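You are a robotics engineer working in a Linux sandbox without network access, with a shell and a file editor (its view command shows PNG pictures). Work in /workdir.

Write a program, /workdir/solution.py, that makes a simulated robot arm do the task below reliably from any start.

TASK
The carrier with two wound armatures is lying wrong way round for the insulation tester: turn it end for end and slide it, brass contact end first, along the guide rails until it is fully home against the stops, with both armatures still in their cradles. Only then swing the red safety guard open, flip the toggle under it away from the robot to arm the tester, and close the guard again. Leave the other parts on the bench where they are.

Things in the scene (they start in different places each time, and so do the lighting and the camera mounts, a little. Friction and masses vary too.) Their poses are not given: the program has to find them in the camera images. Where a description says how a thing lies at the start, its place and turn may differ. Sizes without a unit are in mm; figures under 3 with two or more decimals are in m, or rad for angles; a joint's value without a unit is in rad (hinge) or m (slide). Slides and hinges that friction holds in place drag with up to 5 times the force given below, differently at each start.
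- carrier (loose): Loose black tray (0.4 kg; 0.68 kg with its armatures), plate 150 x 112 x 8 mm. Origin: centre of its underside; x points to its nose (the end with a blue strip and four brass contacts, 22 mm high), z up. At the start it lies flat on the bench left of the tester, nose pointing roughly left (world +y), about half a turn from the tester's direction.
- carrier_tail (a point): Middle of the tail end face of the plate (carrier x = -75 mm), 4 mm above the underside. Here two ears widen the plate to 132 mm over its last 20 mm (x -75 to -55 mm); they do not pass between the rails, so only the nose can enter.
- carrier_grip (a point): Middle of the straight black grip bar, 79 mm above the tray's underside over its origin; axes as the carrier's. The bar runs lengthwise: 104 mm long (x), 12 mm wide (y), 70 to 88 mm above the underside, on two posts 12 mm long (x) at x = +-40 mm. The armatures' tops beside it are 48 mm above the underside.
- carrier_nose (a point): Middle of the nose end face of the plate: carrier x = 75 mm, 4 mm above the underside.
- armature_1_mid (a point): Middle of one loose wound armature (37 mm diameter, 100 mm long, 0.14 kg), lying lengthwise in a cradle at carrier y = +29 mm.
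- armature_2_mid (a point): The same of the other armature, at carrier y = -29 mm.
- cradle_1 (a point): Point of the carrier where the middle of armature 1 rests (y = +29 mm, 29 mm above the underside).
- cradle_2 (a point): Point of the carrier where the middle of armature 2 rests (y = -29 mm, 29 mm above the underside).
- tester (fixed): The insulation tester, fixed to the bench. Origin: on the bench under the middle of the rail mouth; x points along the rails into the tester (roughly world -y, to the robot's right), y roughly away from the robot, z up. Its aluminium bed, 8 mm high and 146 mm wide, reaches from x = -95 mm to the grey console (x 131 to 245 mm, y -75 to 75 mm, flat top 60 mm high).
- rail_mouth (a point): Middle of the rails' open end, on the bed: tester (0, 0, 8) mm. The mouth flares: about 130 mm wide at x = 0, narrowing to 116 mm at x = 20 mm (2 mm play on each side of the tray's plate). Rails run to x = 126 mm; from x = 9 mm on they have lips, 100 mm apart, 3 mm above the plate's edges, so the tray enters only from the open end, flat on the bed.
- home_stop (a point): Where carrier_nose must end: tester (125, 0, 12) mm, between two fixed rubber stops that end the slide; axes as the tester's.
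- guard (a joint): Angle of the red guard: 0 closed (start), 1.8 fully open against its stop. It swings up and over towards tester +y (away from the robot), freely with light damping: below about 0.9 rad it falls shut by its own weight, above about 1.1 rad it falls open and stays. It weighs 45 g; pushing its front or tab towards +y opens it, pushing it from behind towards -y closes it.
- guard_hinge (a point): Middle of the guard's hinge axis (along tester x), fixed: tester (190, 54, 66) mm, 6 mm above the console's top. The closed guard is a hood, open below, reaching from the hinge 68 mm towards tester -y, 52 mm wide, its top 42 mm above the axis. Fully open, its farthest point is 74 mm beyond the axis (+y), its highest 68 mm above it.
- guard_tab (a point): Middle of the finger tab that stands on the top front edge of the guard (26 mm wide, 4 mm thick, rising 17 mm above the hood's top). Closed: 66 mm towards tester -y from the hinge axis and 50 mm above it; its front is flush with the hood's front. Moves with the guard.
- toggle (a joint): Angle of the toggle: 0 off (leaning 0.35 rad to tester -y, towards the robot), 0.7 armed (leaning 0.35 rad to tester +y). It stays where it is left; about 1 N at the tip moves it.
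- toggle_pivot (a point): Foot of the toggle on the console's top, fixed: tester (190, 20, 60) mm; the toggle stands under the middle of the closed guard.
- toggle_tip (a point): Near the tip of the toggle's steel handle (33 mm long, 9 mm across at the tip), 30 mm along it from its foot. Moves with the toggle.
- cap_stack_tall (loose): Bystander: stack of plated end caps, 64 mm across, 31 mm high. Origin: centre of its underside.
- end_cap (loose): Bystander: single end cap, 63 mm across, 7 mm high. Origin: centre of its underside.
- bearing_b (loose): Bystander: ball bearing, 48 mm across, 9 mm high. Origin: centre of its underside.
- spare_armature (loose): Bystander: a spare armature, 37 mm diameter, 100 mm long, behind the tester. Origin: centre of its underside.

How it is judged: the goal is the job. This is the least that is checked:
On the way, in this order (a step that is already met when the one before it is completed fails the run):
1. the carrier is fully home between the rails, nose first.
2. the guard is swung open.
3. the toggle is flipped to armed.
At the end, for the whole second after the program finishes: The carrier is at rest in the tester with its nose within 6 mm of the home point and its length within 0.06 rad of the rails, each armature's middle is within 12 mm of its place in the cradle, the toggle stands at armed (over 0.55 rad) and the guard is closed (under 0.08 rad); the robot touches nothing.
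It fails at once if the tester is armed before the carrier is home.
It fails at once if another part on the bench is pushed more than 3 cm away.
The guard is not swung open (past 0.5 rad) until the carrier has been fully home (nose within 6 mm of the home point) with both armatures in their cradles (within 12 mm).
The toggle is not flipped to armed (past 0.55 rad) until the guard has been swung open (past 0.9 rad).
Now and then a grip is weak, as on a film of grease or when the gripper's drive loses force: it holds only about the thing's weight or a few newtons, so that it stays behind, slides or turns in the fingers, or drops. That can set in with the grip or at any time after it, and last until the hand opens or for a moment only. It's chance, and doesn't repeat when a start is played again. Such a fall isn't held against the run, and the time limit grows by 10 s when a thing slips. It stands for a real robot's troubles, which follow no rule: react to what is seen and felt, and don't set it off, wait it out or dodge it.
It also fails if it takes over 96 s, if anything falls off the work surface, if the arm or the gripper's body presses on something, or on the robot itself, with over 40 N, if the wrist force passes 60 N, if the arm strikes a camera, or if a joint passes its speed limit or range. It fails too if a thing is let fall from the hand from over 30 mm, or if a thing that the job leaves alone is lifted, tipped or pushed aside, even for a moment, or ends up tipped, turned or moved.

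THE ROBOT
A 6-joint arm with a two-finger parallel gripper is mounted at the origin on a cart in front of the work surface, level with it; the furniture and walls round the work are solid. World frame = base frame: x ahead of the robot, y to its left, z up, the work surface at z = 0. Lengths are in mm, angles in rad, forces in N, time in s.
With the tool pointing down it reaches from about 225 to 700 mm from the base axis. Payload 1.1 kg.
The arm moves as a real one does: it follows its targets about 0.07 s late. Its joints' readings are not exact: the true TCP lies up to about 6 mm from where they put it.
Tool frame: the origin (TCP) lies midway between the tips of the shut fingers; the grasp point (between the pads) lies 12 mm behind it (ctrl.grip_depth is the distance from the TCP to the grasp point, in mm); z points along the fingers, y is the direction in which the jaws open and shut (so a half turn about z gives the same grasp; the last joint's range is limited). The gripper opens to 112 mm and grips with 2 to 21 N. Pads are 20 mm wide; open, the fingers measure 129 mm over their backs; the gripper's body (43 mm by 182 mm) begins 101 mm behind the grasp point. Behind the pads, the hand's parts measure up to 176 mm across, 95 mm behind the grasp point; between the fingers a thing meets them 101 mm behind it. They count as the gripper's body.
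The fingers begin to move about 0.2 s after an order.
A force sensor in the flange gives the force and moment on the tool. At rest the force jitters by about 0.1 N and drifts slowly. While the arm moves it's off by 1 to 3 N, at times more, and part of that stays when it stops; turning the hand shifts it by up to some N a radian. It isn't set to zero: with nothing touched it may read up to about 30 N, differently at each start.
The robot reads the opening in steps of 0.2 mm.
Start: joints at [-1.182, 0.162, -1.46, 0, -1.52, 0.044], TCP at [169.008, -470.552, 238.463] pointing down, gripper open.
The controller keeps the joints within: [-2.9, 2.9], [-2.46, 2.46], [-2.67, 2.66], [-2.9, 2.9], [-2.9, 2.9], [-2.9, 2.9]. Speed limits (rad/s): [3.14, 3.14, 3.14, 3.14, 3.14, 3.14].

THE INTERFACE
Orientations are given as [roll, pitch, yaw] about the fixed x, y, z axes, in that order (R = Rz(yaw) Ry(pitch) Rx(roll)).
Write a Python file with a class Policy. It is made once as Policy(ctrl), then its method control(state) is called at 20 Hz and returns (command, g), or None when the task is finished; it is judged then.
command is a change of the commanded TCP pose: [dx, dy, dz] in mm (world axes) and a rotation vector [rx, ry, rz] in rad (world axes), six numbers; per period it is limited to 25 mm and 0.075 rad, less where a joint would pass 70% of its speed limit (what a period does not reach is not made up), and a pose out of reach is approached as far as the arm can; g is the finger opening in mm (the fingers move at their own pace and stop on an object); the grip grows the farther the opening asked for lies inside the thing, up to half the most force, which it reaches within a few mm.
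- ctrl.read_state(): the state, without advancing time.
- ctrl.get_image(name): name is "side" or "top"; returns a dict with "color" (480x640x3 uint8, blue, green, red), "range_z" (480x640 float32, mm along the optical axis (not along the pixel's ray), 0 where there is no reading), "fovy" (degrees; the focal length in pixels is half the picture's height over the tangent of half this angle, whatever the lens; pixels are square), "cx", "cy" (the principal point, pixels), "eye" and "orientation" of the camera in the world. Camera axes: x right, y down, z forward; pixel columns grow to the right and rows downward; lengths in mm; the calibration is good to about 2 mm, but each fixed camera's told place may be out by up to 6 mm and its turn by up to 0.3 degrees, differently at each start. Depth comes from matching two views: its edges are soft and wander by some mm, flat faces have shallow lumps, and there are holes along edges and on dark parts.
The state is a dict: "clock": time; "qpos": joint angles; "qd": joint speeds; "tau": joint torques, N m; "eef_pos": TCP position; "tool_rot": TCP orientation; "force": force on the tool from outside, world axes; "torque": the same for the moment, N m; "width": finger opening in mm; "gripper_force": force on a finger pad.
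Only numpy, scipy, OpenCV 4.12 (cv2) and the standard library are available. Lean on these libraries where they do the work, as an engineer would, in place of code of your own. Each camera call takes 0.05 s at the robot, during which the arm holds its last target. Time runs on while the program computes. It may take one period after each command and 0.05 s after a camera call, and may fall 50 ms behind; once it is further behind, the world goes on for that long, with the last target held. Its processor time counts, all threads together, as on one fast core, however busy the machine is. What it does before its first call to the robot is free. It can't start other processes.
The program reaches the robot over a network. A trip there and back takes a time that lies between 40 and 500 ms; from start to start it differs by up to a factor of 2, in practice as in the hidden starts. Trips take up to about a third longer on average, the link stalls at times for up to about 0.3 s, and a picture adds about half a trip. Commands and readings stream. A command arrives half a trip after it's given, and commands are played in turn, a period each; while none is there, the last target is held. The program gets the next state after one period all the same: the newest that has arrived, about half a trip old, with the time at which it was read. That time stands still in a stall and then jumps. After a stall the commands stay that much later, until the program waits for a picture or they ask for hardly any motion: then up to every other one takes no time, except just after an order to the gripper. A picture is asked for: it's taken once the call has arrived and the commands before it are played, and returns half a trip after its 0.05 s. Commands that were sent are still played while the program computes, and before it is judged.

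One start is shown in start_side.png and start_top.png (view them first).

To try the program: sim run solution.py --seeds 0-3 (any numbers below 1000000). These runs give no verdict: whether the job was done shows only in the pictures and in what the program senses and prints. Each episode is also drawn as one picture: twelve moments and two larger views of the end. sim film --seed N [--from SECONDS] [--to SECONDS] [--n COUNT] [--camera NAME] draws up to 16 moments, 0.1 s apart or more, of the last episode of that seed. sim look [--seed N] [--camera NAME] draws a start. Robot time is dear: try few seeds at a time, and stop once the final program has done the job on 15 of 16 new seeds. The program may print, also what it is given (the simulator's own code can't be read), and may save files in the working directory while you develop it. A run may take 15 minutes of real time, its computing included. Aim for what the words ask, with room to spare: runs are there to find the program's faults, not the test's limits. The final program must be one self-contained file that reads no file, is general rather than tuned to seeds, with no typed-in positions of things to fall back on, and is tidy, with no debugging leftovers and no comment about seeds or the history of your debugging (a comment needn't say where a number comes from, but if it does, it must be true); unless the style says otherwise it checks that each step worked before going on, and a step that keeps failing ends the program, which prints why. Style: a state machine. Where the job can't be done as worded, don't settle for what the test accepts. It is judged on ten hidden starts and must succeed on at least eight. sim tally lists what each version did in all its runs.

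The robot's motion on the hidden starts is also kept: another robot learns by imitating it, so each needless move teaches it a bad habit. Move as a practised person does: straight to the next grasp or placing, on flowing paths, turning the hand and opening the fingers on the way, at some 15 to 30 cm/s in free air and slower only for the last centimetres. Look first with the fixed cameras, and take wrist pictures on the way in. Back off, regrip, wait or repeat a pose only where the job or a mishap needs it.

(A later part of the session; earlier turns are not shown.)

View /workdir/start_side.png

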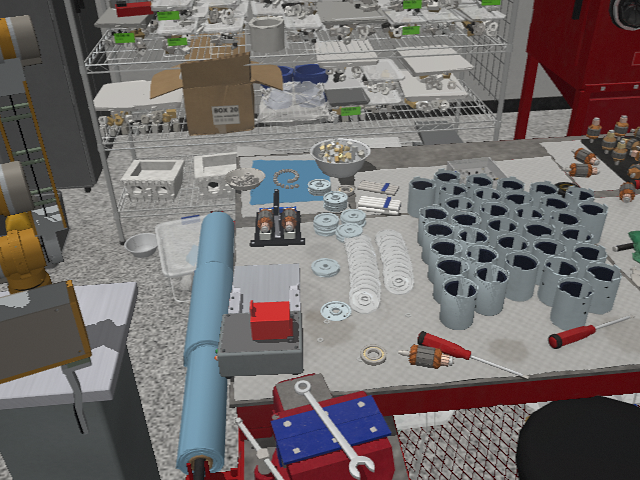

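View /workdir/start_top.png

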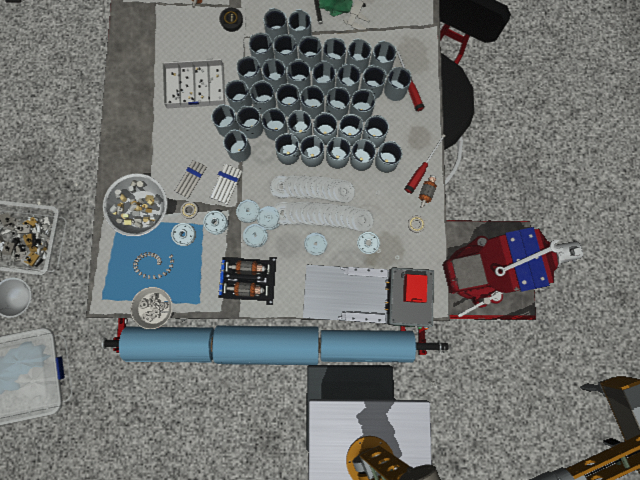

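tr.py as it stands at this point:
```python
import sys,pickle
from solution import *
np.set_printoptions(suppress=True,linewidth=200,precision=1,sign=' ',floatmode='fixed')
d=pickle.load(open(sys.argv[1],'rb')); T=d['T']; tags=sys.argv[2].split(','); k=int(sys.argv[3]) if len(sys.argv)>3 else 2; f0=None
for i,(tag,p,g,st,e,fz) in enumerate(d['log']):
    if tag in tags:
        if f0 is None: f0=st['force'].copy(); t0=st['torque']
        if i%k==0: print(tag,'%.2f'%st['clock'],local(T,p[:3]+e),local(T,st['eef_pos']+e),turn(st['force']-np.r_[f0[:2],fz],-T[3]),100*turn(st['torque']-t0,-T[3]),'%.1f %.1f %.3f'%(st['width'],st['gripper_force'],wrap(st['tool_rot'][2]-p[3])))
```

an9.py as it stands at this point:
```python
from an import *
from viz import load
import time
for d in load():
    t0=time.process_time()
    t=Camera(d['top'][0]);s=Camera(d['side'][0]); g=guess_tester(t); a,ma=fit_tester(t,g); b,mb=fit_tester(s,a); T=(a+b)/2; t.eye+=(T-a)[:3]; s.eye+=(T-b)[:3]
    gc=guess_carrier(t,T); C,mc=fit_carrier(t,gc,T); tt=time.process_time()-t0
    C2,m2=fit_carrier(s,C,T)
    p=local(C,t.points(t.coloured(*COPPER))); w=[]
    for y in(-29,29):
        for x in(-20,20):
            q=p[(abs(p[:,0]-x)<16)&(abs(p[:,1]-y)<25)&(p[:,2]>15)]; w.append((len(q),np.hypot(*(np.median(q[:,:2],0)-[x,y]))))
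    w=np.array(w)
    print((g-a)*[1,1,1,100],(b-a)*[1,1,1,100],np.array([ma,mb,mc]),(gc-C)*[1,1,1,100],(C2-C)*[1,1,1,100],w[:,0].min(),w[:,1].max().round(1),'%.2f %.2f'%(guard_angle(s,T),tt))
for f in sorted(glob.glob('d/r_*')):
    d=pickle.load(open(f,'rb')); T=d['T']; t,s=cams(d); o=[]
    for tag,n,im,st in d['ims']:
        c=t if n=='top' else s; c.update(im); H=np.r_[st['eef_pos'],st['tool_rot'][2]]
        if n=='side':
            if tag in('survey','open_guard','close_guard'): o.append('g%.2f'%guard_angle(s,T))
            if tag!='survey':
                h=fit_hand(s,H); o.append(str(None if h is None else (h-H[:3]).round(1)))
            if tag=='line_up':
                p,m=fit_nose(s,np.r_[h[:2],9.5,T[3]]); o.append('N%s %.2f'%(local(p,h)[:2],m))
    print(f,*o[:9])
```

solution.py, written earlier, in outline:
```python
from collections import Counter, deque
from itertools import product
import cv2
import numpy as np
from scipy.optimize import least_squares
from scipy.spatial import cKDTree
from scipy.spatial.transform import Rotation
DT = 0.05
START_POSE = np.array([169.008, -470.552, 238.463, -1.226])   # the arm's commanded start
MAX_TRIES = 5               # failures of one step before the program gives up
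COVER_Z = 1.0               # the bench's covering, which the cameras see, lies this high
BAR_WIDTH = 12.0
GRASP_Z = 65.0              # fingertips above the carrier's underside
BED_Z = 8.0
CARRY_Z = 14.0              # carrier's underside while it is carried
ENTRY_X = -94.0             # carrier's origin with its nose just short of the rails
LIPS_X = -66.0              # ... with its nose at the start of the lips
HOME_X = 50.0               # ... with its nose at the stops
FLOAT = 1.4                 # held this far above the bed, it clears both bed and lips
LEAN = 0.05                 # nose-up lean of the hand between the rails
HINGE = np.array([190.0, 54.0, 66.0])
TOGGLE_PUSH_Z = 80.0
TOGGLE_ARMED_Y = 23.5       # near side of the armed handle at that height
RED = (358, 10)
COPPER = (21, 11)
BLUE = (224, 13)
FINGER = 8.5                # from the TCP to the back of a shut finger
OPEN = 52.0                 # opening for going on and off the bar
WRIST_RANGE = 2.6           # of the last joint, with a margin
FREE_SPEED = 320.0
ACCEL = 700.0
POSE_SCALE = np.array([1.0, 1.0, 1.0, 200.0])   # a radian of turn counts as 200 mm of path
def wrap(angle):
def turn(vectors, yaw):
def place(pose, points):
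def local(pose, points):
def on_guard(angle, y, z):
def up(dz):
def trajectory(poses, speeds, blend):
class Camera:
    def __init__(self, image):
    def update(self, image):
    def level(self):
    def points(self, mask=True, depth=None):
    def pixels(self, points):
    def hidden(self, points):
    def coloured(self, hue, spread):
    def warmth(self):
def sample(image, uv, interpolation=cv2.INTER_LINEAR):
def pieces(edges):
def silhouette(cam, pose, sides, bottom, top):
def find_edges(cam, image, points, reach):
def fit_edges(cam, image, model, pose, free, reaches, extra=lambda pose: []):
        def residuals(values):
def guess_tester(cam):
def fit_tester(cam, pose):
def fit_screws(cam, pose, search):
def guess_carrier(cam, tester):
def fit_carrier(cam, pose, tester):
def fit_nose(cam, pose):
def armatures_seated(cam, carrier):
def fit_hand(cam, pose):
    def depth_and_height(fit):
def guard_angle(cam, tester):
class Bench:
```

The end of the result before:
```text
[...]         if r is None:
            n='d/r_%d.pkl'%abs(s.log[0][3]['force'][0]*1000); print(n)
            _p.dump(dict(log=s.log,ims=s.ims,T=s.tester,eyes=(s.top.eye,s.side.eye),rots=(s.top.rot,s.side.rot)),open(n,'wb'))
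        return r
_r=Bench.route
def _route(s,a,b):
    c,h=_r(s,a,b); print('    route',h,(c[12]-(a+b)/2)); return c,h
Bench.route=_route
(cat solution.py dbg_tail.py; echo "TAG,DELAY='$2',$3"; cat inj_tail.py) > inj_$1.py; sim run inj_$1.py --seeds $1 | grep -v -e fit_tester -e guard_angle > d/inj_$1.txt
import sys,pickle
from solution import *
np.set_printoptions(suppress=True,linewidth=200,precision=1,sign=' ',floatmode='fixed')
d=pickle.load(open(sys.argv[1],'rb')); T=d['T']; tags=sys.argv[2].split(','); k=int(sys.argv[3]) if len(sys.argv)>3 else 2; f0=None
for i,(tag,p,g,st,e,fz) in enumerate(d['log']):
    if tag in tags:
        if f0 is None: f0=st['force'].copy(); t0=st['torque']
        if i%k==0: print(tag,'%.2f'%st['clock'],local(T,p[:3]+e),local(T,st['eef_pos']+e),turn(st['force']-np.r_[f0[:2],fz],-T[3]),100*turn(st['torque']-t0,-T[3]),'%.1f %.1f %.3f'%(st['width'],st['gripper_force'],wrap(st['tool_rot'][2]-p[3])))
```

```bash
cd /workdir && cat d/inj_16.txt; python3 tr.py d/r_7170.pkl grip,carry,let_go 1 | head -120
```

```text
seed 16: ran (33.37 s, 0.38 s of it while the program computed)
  peaks (forces smoothed over 0.04 s; joint_speed as a share of its limit): {'wrist_N': 11.87, 'joint_speed': 0.37}
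  printed:
      0.0 survey
        fit_carrier (array([504.65, 388.45,   0.  ,   1.99]), np.float64(1.0))
      0.0 reach [0. 0. 0.] C [-299.16   43.3     0.   -265.29] H [ 578.46 -235.05  235.46] load -7.8
      5.6 grip [-0.93 -8.95 -0.53] C [-299.16   43.3     0.   -265.29] H [-290.32   42.5    64.13] load -7.7
      6.4 carry [-0.93 -8.95 -0.53] C [-299.16   43.3     0.   -265.29] H [-299.56   41.33   64.71] load -0.2
        route 14.0 [-56.91  25.3   -3.79   0.91]
    9.6 s: the carrier slipped; trying again.
      9.6 let_go [-0.93 -8.95 -0.53] C [-299.16   43.3     0.   -265.29] H [-161.36   -9.89   93.48] load -5.7
     10.4 relocate [-0.93 -8.95 -0.53] C [-299.16   43.3     0.   -265.29] H [-152.63  -21.86   84.14] load 0.4
        fit_carrier (array([467.79, 256.08,   0.56,  -0.03]), np.float64(1.0))
     12.2 reach [-0.93 -8.95 -0.53] C [-164.65   15.22    0.56  161.14] H [ 78.42 -30.08 175.56] load -0.1
     14.6 grip [-0.93 -8.95 -0.53] C [-164.65   15.22    0.56  161.14] H [-164.47   14.93   65.4 ] load -0.2
     15.3 carry [-0.93 -8.95 -0.53] C [-164.65   15.22    0.56  161.14] H [-164.03   15.13   65.37] load -0.3
        route 14.0 [-29.41   8.61  -3.62  -0.  ]
     18.1 line_up [-0.93 -8.95 -0.53] C [-164.65   15.22    0.56  161.14] H [-94.21  -3.05  77.57] load 5.7
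        fit_nose (array([447.6 , 185.74,  10.22,  -1.64]), np.float64(1.0))
     18.7 slide [-3.22 -9.27 -0.41] C [-93.14  -1.02  10.22  -0.23] H [-93.37  -1.56  75.19] load 5.7
     22.1 go_to_guard [-3.22 -9.27 -0.41] C [-93.14  -1.02  10.22  -0.23] H [52.8   0.44 74.04] load -0.6
        fit_carrier (array([438.43,  45.88,   8.  ,  -1.63]), np.float64(0.9))
     23.9 open_guard [-3.22 -9.27 -0.41] C [47.02 -0.26  8.    0.19] H [190.71 -33.4   99.43] load -1.2
     26.3 flip_toggle [-4.45 -6.72 -0.67] C [47.02 -0.26  8.    0.19] H [187.55  86.02 158.68] load -0.2
     28.4 close_guard [-4.45 -6.72 -0.67] C [47.02 -0.26  8.    0.19] H [190.63  14.28  79.53] load -4.9
    Done: carrier home, tester armed, guard shut.
    d/r_7170.pkl
seed 16 drawn, picture: /workdir/pics/film_52_16.png
1 run
grip 5.37 [-290.8   43.0   64.5] [-290.3   42.5   67.1] [ 0.0  0.0  7.4] [ 0.0  0.0  0.0] 52.0 0.0 0.002
grip 5.64 [-292.6   43.1   64.6] [-290.4   42.6   64.2] [-0.4  0.6  8.1] [-0.1 -1.2 -0.3] 52.0 0.0 0.001
grip 5.72 [-294.7   43.1   64.7] [-290.3   42.6   64.1] [-0.8  0.7  8.2] [-1.2  0.1 -0.6] 52.0 0.0 0.001
grip 5.76 [-296.8   43.2   64.9] [-290.2   42.7   64.2] [-0.4  0.6  8.2] [-0.3 -1.0  0.9] 52.0 0.0 0.001
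grip 5.81 [-298.5   43.3   65.0] [-290.2   42.7   64.1] [-0.2  0.6  7.7] [-0.7 -1.1 -0.7] 52.0 0.0 0.000
grip 5.86 [-299.2   43.3   65.0] [-290.1   42.7   64.0] [-0.4  0.5  8.3] [-1.8 -1.6 -0.4] 52.0 0.0 -0.000
grip 5.89 [-299.2   43.3   65.0] [-290.0   42.5   63.8] [-0.4  0.9  7.6] [-0.9  1.3  0.3] 52.0 0.0 -0.001
grip 5.95 [-299.2   43.3   65.0] [-289.9   42.1   63.4] [ 0.2 -0.7  7.9] [-7.8 -7.4  1.1] 51.8 0.0 -0.003
grip 6.01 [-299.2   43.3   65.0] [-291.8   43.8   63.6] [-0.9  0.5 -0.6] [-1.9 -0.0 -0.8] 47.4 0.0 -0.005
grip 6.06 [-299.2   43.3   65.0] [-293.7   45.3   63.9] [-0.4  0.5  0.0] [ 1.2 -3.5 -0.9] 41.7 0.0 -0.007
grip 6.12 [-299.2   43.3   65.0] [-296.7   45.7   64.3] [-0.5  0.4 -0.0] [-0.5  1.4  0.1] 34.2 0.0 -0.005
grip 6.16 [-299.2   43.3   65.0] [-297.6   44.7   64.5] [-0.2 -0.2  0.2] [-2.9 -1.6  0.2] 28.7 0.0 -0.003
grip 6.21 [-299.2   43.3   65.0] [-298.7   43.7   64.6] [-0.1  0.0 -0.3] [-2.8 -0.8 -0.7] 22.0 0.0 -0.001
grip 6.25 [-299.2   43.3   65.0] [-299.7   42.8   64.7] [ 0.4  0.3  0.2] [-2.8 -0.9 -0.3] 16.5 0.0 0.001
grip 6.28 [-299.2   43.3   65.0] [-299.5   41.3   64.7] [ 0.6 -4.3  0.9] [40.0 21.5 -0.3] 12.1 3.7 0.001
grip 6.36 [-299.6   41.3   65.0] [-299.6   41.3   64.7] [-0.3  0.5 -0.0] [ 1.4 -5.6 -1.2] 11.9 10.5 -0.004
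carry 6.37 [-299.6   41.3   65.9] [-299.6   41.3   64.7] [-0.1  0.5 -0.2] [ 3.7 -6.5 -3.8] 11.9 10.5 -0.004
carry 6.37 [-299.6   41.3   67.8] [-299.6   41.3   64.7] [-0.1  0.5 -0.2] [ 3.7 -6.5 -3.8] 11.9 10.5 -0.004
carry 6.51 [-299.5   40.8   70.9] [-299.6   41.3   64.7] [-0.3  0.0 -0.4] [-5.7  3.2 -7.4] 11.9 10.5 -0.001
carry 6.54 [-299.1   39.2   74.7] [-299.6   41.3   64.7] [-0.4  0.3 -0.6] [-3.5  0.4 -9.8] 11.9 10.5 0.001
carry 6.61 [-298.5   36.4   77.2] [-299.6   41.3   64.7] [-0.4  0.2 -0.7] [ -3.7   2.2 -10.1] 11.9 10.5 0.006
carry 6.66 [-297.5   32.2   78.6] [-299.6   41.3   64.7] [-0.4  0.1 -0.7] [-5.1  1.9 -9.1] 11.9 10.5 0.012
carry 6.71 [-296.4   27.0   78.7] [-299.6   41.3   64.7] [-0.4  0.3 -1.0] [-4.1  1.5 -9.9] 11.9 10.5 0.020
carry 6.76 [-294.9   20.5   78.7] [-299.6   41.3   65.0] [-0.0  0.4 -2.6] [ -2.9  -1.2 -10.2] 11.9 10.5 0.030
carry 6.81 [-292.8   12.8   78.7] [-299.4   41.5   67.1] [-1.2  2.0 -2.9] [20.3 14.6 -8.2] 11.9 10.5 0.045
carry 6.86 [-289.9    5.0   78.7] [-298.7   41.8   71.5] [-1.3  2.6 -2.2] [31.6 22.0 -0.0] 11.9 10.5 0.065
carry 6.92 [-287.2   -0.8   78.7] [-297.0   42.0   77.0] [-1.6  4.9 -0.8] [ 65.4  33.8   4.4] 11.9 10.5 0.088
carry 6.96 [-287.2   -0.8   78.7] [-295.4   38.6   78.8] [-1.1  4.5 -1.8] [ 64.5  18.7   3.1] 11.9 10.5 0.082
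carry 7.00 [-287.2   -0.8   78.7] [-293.9   32.1   78.1] [-0.2  3.5 -4.8] [ 34.7 -14.0   0.1] 11.9 10.5 0.067
carry 7.03 [-287.2   -0.8   78.7] [-293.0   26.5   77.3] [-0.2  2.3 -5.5] [ 11.2 -16.4   0.4] 11.9 10.5 0.061
carry 7.11 [-286.9   -1.3   78.7] [-291.0   15.8   77.5] [-1.6  2.3 -4.1] [ 35.5  11.9   4.8] 11.9 10.5 0.050
carry 7.16 [-285.8   -2.7   78.7] [-288.3    7.3   77.3] [-1.1  0.7 -0.7] [ 14.6   9.8   1.7] 11.9 10.5 0.039
carry 7.19 [-284.1   -5.1   78.7] [-286.7    2.4   77.3] [-0.3 -0.0 -5.0] [ 6.5 -0.3  1.2] 11.9 10.5 0.041
carry 7.25 [-281.8   -8.3   78.7] [-285.7   -3.7   77.3] [ 2.4 -0.4 -3.3] [  2.1 -30.9  -5.6] 11.9 10.5 0.054
carry 7.29 [-278.7  -12.1   78.7] [-286.5   -4.2   77.3] [ 0.0  0.0 -3.1] [-14.1  -5.3  -5.8] 11.9 10.5 0.083
carry 7.36 [-274.9  -16.3   78.7] [-286.5   -4.1   77.3] [-0.1  0.8 -3.8] [ 3.2 -6.2  0.4] 11.9 10.5 0.121
carry 7.41 [-270.4  -20.6   78.7] [-286.5   -4.1   77.3] [-0.3  0.9 -4.4] [-1.7 -4.9 10.7] 11.9 10.5 0.162
carry 7.47 [-265.3  -24.6   78.7] [-285.5   -5.0   77.7] [-1.6  2.2 -3.5] [ 31.2  16.2  10.9] 11.9 10.5 0.197
carry 7.52 [-260.1  -27.7   78.7] [-282.4   -7.5   77.8] [-0.1  1.1 -4.4] [ 20.4   9.9   6.8] 11.9 10.5 0.228
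carry 7.57 [-255.1  -30.1   78.7] [-278.0  -11.1   77.4] [-0.9  1.2 -4.6] [14.5 -4.3  3.2] 11.9 10.5 0.253
carry 7.61 [-250.1  -32.1   78.7] [-274.4  -14.0   77.5] [-0.2  2.1 -3.7] [21.6 -1.7  7.5] 11.9 10.5 0.278
carry 7.66 [-245.3  -33.6   78.7] [-269.8  -17.7   77.7] [-1.0  2.3 -5.3] [ 27.8 -10.3   6.2] 11.9 10.5 0.291
carry 7.71 [-240.5  -34.8   78.7] [-265.1  -22.7   77.5] [-0.0  3.4 -5.8] [ 2.8 -6.2  8.8] 11.9 10.5 0.300
carry 7.77 [-235.9  -35.5   78.7] [-259.8  -27.7   77.4] [ 0.5  2.7 -5.6] [  2.9 -12.7   8.6] 11.9 10.5 0.297
carry 7.81 [-231.3  -36.1   78.7] [-256.6  -30.5   77.4] [-0.1  1.6 -5.6] [  2.9 -13.9  10.8] 11.9 10.5 0.311
carry 7.86 [-226.8  -36.6   78.7] [-252.5  -33.1   77.5] [-0.5  2.0 -4.9] [-3.9  1.0 12.1] 11.9 10.5 0.315
carry 7.90 [-222.4  -36.9   78.7] [-248.2  -34.5   77.5] [-0.7  2.4 -5.6] [  4.1 -12.5  11.7] 11.9 10.5 0.326
carry 7.94 [-218.1  -37.0   78.7] [-244.1  -35.5   77.4] [-0.5  2.5 -5.8] [  1.0 -13.6  12.1] 11.9 10.5 0.336
carry 7.94 [-213.9  -37.0   78.7] [-244.1  -35.5   77.4] [-0.5  2.5 -5.8] [  1.0 -13.6  12.1] 11.9 10.5 0.398
carry 7.94 [-209.8  -36.8   78.7] [-244.1  -35.5   77.4] [-0.5  2.5 -5.8] [  1.0 -13.6  12.1] 11.9 10.5 0.459
carry 8.12 [-205.8  -36.5   78.7] [-227.6  -37.3   77.6] [-0.1  2.2 -6.6] [ -4.5 -12.3   2.0] 11.9 10.5 0.320
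carry 8.16 [-201.9  -36.1   78.7] [-224.2  -37.5   77.3] [ 3.5  1.0 -3.5] [-27.9 -43.8  10.2] 11.9 10.5 0.371
carry 8.21 [-198.0  -35.7   78.7] [-224.8  -37.2   77.5] [ 0.0  2.5 -4.9] [-13.0 -13.0  17.7] 11.9 10.5 0.432
carry 8.26 [-194.0  -35.2   78.7] [-225.4  -37.1   77.4] [ 0.1  2.9 -5.5] [ -7.2 -16.9  20.8] 11.9 10.5 0.462
carry 8.31 [-190.2  -34.7   78.7] [-223.5  -38.0   77.9] [-1.4  1.6 -4.6] [-9.8  7.8 16.4] 11.9 10.5 0.473
carry 8.34 [-186.6  -34.1   78.7] [-220.8  -38.1   77.9] [-0.1  1.4 -5.2] [-8.3 -3.3 10.8] 11.9 10.5 0.495
carry 8.41 [-183.0  -33.4   78.7] [-214.4  -38.1   77.5] [ 0.7  2.6 -4.4] [-13.2 -16.4  12.6] 11.9 10.5 0.476
carry 8.47 [-179.5  -32.7   78.7] [-208.9  -37.8   77.5] [ 0.4  2.1 -5.8] [ -9.2 -21.9  11.2] 11.9 10.5 0.465
carry 8.51 [-176.1  -31.8   78.7] [-205.3  -37.3   77.5] [ 0.2  3.0 -5.9] [ -7.8 -21.7  12.8] 11.9 10.5 0.476
carry 8.56 [-172.8  -31.0   78.7] [-201.1  -36.4   77.5] [-0.4  2.9 -5.4] [-10.3 -21.8  13.2] 11.9 10.5 0.476
carry 8.61 [-169.4  -30.1   78.7] [-197.2  -35.1   77.7] [-0.7  3.4 -4.1] [ -3.3 -20.8  13.8] 11.9 10.5 0.476
carry 8.67 [-166.1  -29.2   78.7] [-192.6  -33.8   77.9] [ 0.5  4.5 -4.9] [  2.1  15.9  25.1] 11.9 10.5 0.466
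carry 8.71 [-162.8  -28.3   78.7] [-191.4  -32.4   79.0] [-0.8  6.0 -4.9] [ 37.3  20.7  30.5] 12.1 10.6 0.482
carry 8.77 [-159.5  -27.4   78.7] [-190.1  -32.1   80.3] [-2.4  4.7 -3.8] [ 19.8  55.6  33.5] 12.4 10.6 0.476
carry 8.81 [-156.4  -26.5   78.7] [-188.4  -31.0   81.1] [-3.3  5.8 -3.1] [ 26.7  89.4  30.8] 12.6 10.6 0.487
carry 8.82 [-153.3  -25.6   78.7] [-187.7  -30.3   81.5] [-3.0  6.5 -2.5] [ 35.5  91.1  32.2] 12.7 10.6 0.530
carry 8.82 [-150.3  -24.6   78.7] [-187.7  -30.3   81.5] [-3.0  6.5 -2.5] [ 35.5  91.1  32.2] 12.7 10.6 0.592
carry 8.82 [-147.5  -23.6   78.7] [-187.7  -30.3   81.5] [-3.0  6.5 -2.5] [ 35.5  91.1  32.2] 12.7 10.6 0.656
carry 9.02 [-147.5  -23.6   78.7] [-180.2  -23.0   86.8] [-7.4  8.6  1.8] [  75.9  153.5   31.6] 14.0 10.6 0.419
carry 9.07 [-147.5  -23.6   78.7] [-177.9  -21.0   88.1] [-8.1  8.6  1.7] [  88.0  164.1   31.8] 14.3 10.5 0.357
carry 9.12 [-147.5  -23.6   78.7] [-175.5  -19.1   89.3] [-8.4  8.7  3.0] [  97.2  168.2   29.7] 14.5 10.7 0.294
carry 9.16 [-147.5  -23.6   78.7] [-173.4  -17.5   90.3] [-7.0  9.2  4.7] [ 107.6  172.2   29.7] 14.7 10.6 0.242
carry 9.21 [-147.5  -23.6   78.7] [-170.9  -15.7   91.3] [-7.1  9.2  4.2] [ 120.1  176.1   28.8] 14.8 10.5 0.179
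carry 9.26 [-147.5  -23.6   78.7] [-168.3  -13.8   92.2] [-5.4  9.5  3.7] [ 126.8  169.9   28.0] 15.0 10.5 0.116
carry 9.32 [-147.5  -23.6   78.7] [-165.1  -11.6   93.2] [-4.9 10.0  4.9] [ 137.4  149.8   22.8] 14.8 10.4 0.049
carry 9.37 [-147.5  -23.6   78.7] [-163.1  -10.5   93.5] [-4.1 10.5  5.4] [ 146.4  125.6   23.3] 14.0 10.4 0.025
carry 9.42 [-147.5  -23.6   78.7] [-161.5   -9.9   93.5] [-3.9 11.0  5.6] [ 147.7  109.6   18.3] 13.4 10.2 0.018
carry 9.47 [-147.5  -23.6   78.7] [-161.3   -9.8   93.5] [-3.9 10.8  5.8] [ 147.0  108.8   17.7] 13.4 10.3 0.015
carry 9.50 [-147.5  -23.6   78.7] [-161.5  -10.0   93.5] [-3.3 10.3  5.8] [ 143.5  105.8   21.2] 13.4 10.4 0.014
carry 9.57 [-147.5  -23.6   78.7] [-161.4   -9.9   93.5] [-3.5 10.5  5.7] [ 143.2  111.6   21.1] 13.4 10.4 0.014
let_go 9.61 [-147.5  -23.6   78.7] [-161.4   -9.9   93.5] [-3.5 10.4  5.4] [ 141.2  111.9   20.9] 13.4 10.4 0.014
let_go 9.67 [-147.5  -23.6   78.7] [-161.3   -9.9   93.5] [-3.8 10.3  5.5] [ 142.2  112.2   20.1] 13.4 10.4 0.014
let_go 9.72 [-147.5  -23.6   78.7] [-161.3   -9.9   93.5] [-3.5 10.3  5.6] [ 142.7  113.0   19.6] 13.4 10.4 0.014
let_go 9.76 [-147.5  -23.6   78.7] [-161.3   -9.9   93.5] [-3.9 10.3  5.6] [ 141.3  111.8   19.7] 13.4 10.4 0.014
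let_go 9.82 [-147.5  -23.6   78.7] [-161.3   -9.9   93.5] [-3.5 10.6  5.6] [ 142.1  111.2   19.2] 13.4 10.4 0.014
let_go 9.87 [-147.5  -23.6   78.7] [-161.3   -9.9   93.5] [-3.7 10.5  5.7] [ 141.3  113.3   20.2] 13.4 10.4 0.014
let_go 9.92 [-147.5  -23.6   78.7] [-161.3   -9.9   93.5] [-3.5 10.4  5.7] [ 141.6  111.6   22.1] 13.4 10.4 0.014
let_go 9.95 [-147.5  -23.6   78.7] [-161.3   -9.9   93.5] [-3.7 10.6  5.9] [ 141.4  113.2   21.3] 13.4 10.4 0.014
let_go 9.98 [-147.5  -23.6   78.7] [-161.3   -9.9   93.5] [-3.7 10.4  5.6] [ 143.3  113.2   20.4] 13.4 10.4 0.014
let_go 10.07 [-147.5  -23.6   78.7] [-161.3   -9.9   93.5] [-3.4 10.3  5.6] [ 142.1  112.5   20.3] 13.4 10.4 0.014
let_go 10.12 [-147.5  -23.6   78.7] [-161.3   -9.9   93.5] [-3.5 10.1  5.4] [ 141.2  113.1   20.0] 13.4 10.4 0.014
let_go 10.17 [-147.5  -23.6   78.7] [-161.3   -9.9   93.5] [-3.5 10.5  5.4] [ 141.1  112.6   21.1] 13.4 10.4 0.014
let_go 10.22 [-147.5  -23.6   78.7] [-159.0  -13.8   91.3] [-0.5  4.8  0.2] [ 11.7  43.4   5.7] 15.6 1.6 0.010
let_go 10.27 [-147.5  -23.6   78.7] [-154.6  -19.0   86.7] [ 2.3  3.3 -1.2] [-23.2  -9.4   3.3] 20.7 0.5 0.009
let_go 10.30 [-147.5  -23.6   78.7] [-155.7  -20.9   85.1] [-2.1  4.0 -1.6] [-5.6 68.7  5.9] 24.9 2.1 0.006
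grip 14.22 [-164.7   15.2   65.6] [-165.4   14.4   75.0] [ 2.2  4.0  0.1] [-26.4 -24.0   4.8] 52.0 0.0 0.002
grip 14.59 [-164.7   15.2   65.6] [-164.5   15.0   65.3] [ 2.4  2.8 -0.2] [-27.5 -22.9   5.3] 52.0 0.0 0.000
grip 14.63 [-164.7   15.2   65.6] [-164.5   15.0   65.4] [ 2.5  3.0 -0.0] [-27.3 -24.1   4.0] 52.0 0.0 0.000
grip 14.67 [-164.7   15.2   65.6] [-164.5   15.1   65.4] [ 2.4  2.8  0.1] [-29.2 -23.6   3.5] 52.0 0.0 0.000
grip 14.75 [-164.7   15.2   65.6] [-164.4   15.0   65.4] [ 2.2  3.1  0.2] [-28.0 -25.4   5.0] 52.0 0.0 -0.000
grip 14.79 [-164.7   15.2   65.6] [-164.4   15.1   65.3] [ 2.8  3.1 -0.1] [-28.4 -23.8   4.0] 52.0 0.0 -0.000
grip 14.82 [-164.7   15.2   65.6] [-164.4   15.1   65.4] [ 2.4  3.1  0.0] [-27.5 -24.5   5.4] 52.0 0.0 -0.000
grip 14.88 [-164.7   15.2   65.6] [-164.4   15.1   65.4] [ 2.6  3.0  0.3] [-26.9 -24.5   5.5] 51.8 0.0 -0.000
grip 14.94 [-164.7   15.2   65.6] [-164.4   15.1   65.4] [ 2.5  2.9  0.3] [-27.7 -23.8   5.2] 47.4 0.0 -0.000
grip 15.00 [-164.7   15.2   65.6] [-164.5   15.1   65.4] [ 2.5  3.0 -0.0] [-28.5 -24.1   4.5] 40.6 0.0 -0.000
grip 15.03 [-164.7   15.2   65.6] [-164.5   15.1   65.4] [ 2.4  3.0  0.2] [-29.6 -24.4   5.6] 37.5 0.0 -0.000
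grip 15.10 [-164.7   15.2   65.6] [-164.5   15.1   65.4] [ 2.5  2.9  0.1] [-27.9 -22.8   5.1] 27.5 0.0 -0.000
grip 15.15 [-164.7   15.2   65.6] [-164.5   15.1   65.4] [ 2.5  2.9  0.3] [-28.1 -23.8   4.4] 21.0 0.0 -0.000
grip 15.20 [-164.7   15.2   65.6] [-164.5   15.2   65.4] [ 2.2  2.8  0.5] [-26.7 -24.6   4.7] 14.3 0.0 -0.000
grip 15.25 [-164.0   15.1   65.6] [-164.0   15.1   65.4] [ 1.6  1.9  0.6] [-46.7   6.8   6.5] 11.9 10.5 0.000
carry 15.29 [-164.0   15.1   66.4] [-164.0   15.1   65.4] [ 3.1  3.5 -0.3] [-17.7 -32.3   6.8] 11.9 10.5 0.001
carry 15.35 [-164.0   15.1   68.4] [-164.0   15.1   65.4] [ 2.8  2.9  0.3] [-26.1 -26.7   8.3] 11.9 10.5 0.001
carry 15.40 [-164.0   14.9   71.5] [-164.0   15.1   65.4] [ 2.2  2.4  0.2] [-37.2 -13.6   8.7] 11.9 10.5 0.003
carry 15.45 [-163.8   14.1   75.2] [-164.0   15.1   65.4] [ 2.9  2.7  0.2] [-36.6 -20.8   9.2] 11.9 10.5 0.011
carry 15.50 [-163.6   12.9   77.6] [-164.0   15.1   65.4] [ 3.2  2.6  0.6] [-32.1 -29.2   7.6] 11.9 10.5 0.025
carry 15.54 [-163.3   10.9   78.7] [-164.0   15.1   65.4] [ 2.6  2.8  0.3] [-33.3 -15.9   8.9] 11.9 10.5 0.046
carry 15.60 [-162.8    8.2   78.8] [-164.0   15.1   65.4] [ 2.5  3.1 -3.8] [-27.9 -20.0   8.4] 11.9 10.5 0.075
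carry 15.63 [-162.2    4.8   78.8] [-163.8   14.8   65.6] [ 1.2  4.5 -5.9] [-7.0 -4.5  5.3] 11.9 10.5 0.109
carry 15.68 [-161.4    0.8   78.8] [-162.7   12.8   67.1] [ 2.1  3.0 -6.5] [-22.3  -5.0  -3.0] 11.9 10.5 0.141
carry 15.74 [-160.4   -2.8   78.8] [-162.1   11.2   70.5] [ 1.8  3.4 -6.1] [-24.6  -6.6   1.8] 11.9 10.5 0.175
Exception ignored on flushing sys.stdout:
BrokenPipeError: [Errno 32] Broken pipe
```

```bash
cd /workdir && sim film --seed 16 --from 6.2 --to 10.6 --n 12 --camera side; sim film --seed 16 --from 6.2 --to 10.6 --n 12 --camera top
```

```text
picture: /workdir/pics/part_1_16.png
picture: /workdir/pics/part_2_16.png
```

View /workdir/pics/part_1_16.png

View /workdir/pics/part_2_16.png

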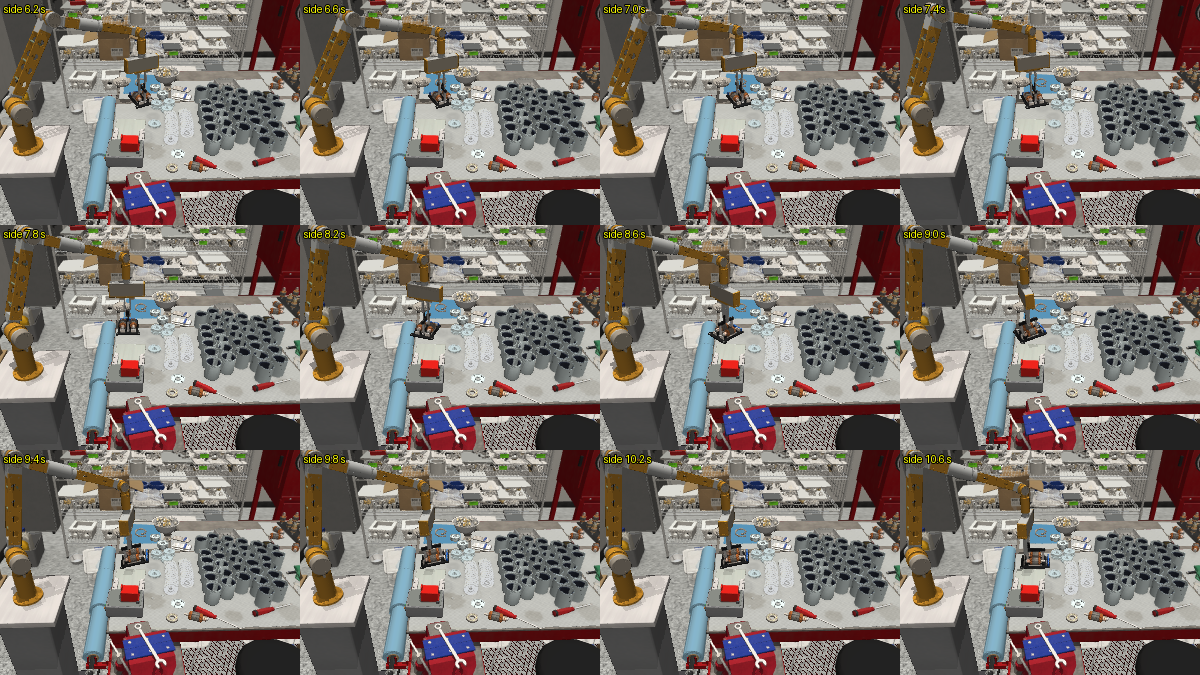

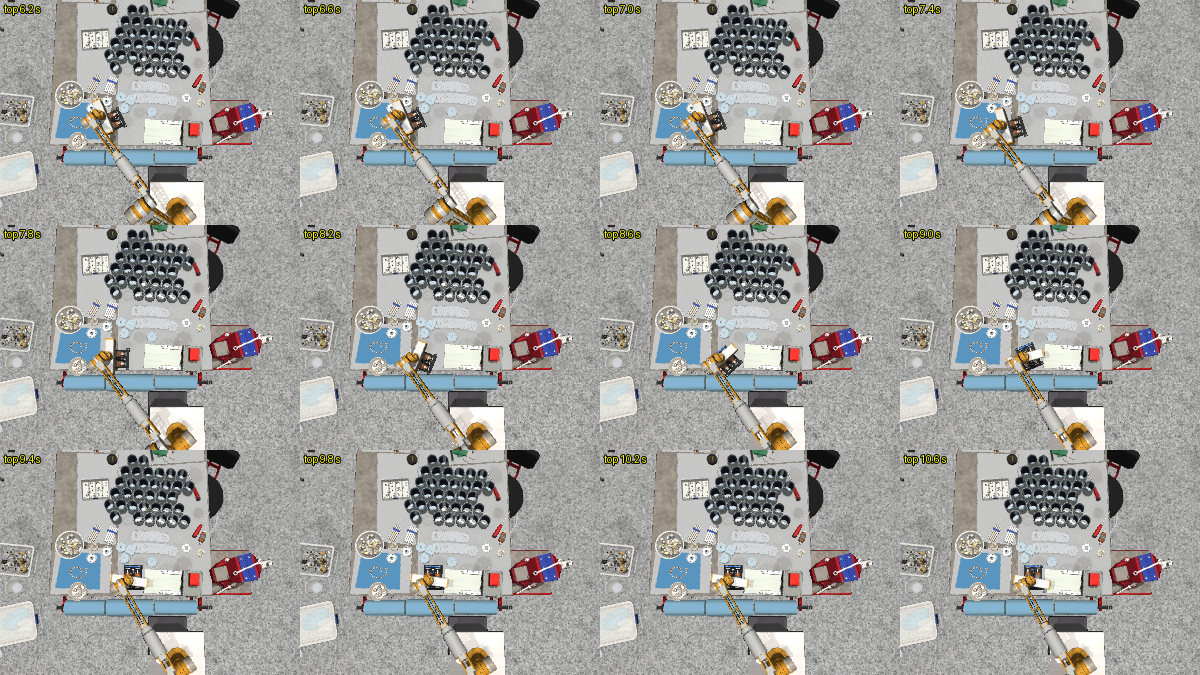

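```bash
cd /workdir && cat > an9.py <<'E'
import sys,pickle
from solution import *
np.set_printoptions(suppress=True,linewidth=250,precision=0)
d=pickle.load(open(sys.argv[1],'rb')); T=d['T']
print([(t,n) for t,n,_,_ in d['ims']], T)
top=Camera(d['ims'][0][2]); top.eye=d['eyes'][0]; top.rot=d['rots'][0]
side=Camera(d['ims'][1][2]); side.eye=d['eyes'][1]; side.rot=d['rots'][1]
for cam in (top,side):
  p=cam.points()
  for y0 in (150,250,350):
    q=p[abs(p[:,1]-y0)<25]
    print(y0,[ (x,int(np.median(q[abs(q[:,0]-x)<4,2]))) for x in range(270,420,8) if (abs(q[:,0]-x)<4).any()])
xs=np.arange(700,250,-0.75); ys=np.arange(560,-160,-0.75)
g=np.stack(np.meshgrid(xs,ys,indexing='ij')+[np.zeros((len(xs),len(ys)))],-1) if False else np.dstack([*np.meshgrid(xs,ys,indexing='ij'),np.zeros((len(xs),len(ys)))])
im=sample(top.bgr,top.pixels(g)).astype(np.uint8)
C=np.array([504.65,388.45,0,1.99])
l=[r for r in d['log'] if r[0]=='carry']
y0=l[0][3]['tool_rot'][2]
for r in l[:70:4]:
    st=r[3]; pose=np.r_[st['eef_pos']+r[4],C[3]+st['tool_rot'][2]-y0]
    w=place(pose,[(75,56,0),(-55,56,0),(-55,66,0),(-75,66,0),(-75,-66,0),(-55,-66,0),(-55,-56,0),(75,-56,0)])
    uv=np.c_[(560-w[:,1])/.75,(700-w[:,0])/.75].astype(np.int32)
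    cv2.polylines(im,[uv],True,(0,0,255) if 8.6<st['clock']<8.85 else (0,200,0),1)
cv2.imwrite('d/a.png',im)
E
python3 an9.py d/r_7170.pkl; sim film --seed 16 --from 8.3 --to 9.2 --n 4 --camera side
```

```text
[('survey', 'top'), ('survey', 'side'), ('reach', 'side'), ('relocate', 'top'), ('reach', 'side'), ('line_up', 'side'), ('go_to_guard', 'top'), ('open_guard', 'side'), ('close_guard', 'side')] [442.  93.   0.  -2.]
150 [(270, -166), (278, -164), (286, -166), (294, -167), (302, -171), (310, -178), (318, -186), (326, -196), (334, -869), (342, -864), (366, -3), (374, 6), (382, 7), (390, 8), (398, 7), (406, 8), (414, 7)]
250 [(270, -169), (278, -169), (286, -170), (294, -168), (302, -170), (310, -175), (318, -179), (326, -190), (334, -262), (342, -870), (350, -846), (366, -3), (374, 0), (382, -1), (390, -1), (398, -2), (406, -1), (414, 0)]
350 [(270, -168), (278, -168), (286, -168), (294, -169), (302, -171), (310, -174), (318, -182), (326, -196), (334, -856), (342, -854), (366, -5), (374, 0), (382, -1), (390, 0), (398, 0), (406, 0), (414, 1)]
150 [(270, -170), (278, -169), (286, -170), (294, -171), (302, -171), (310, -167), (318, -149), (326, -101), (334, -103), (358, -9), (366, 3), (374, 6), (382, 7), (390, 7), (398, 6), (406, 7), (414, 6)]
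250 [(270, -168), (278, -169), (286, -170), (294, -173), (302, -175), (310, -174), (318, -166), (326, -155), (358, -11), (366, -5), (374, -2), (382, -1), (390, -1), (398, 0), (406, 0), (414, 0)]
350 [(270, -164), (278, -164), (286, -166), (294, -168), (302, -171), (310, -176), (318, -178), (326, -161), (350, -33), (358, -10), (366, 0), (374, 0), (382, 0), (390, -2), (398, -3), (406, -3), (414, -3)]
picture: /workdir/pics/part_3_16.png
```

View /workdir/d/a.png

View /workdir/pics/part_3_16.png

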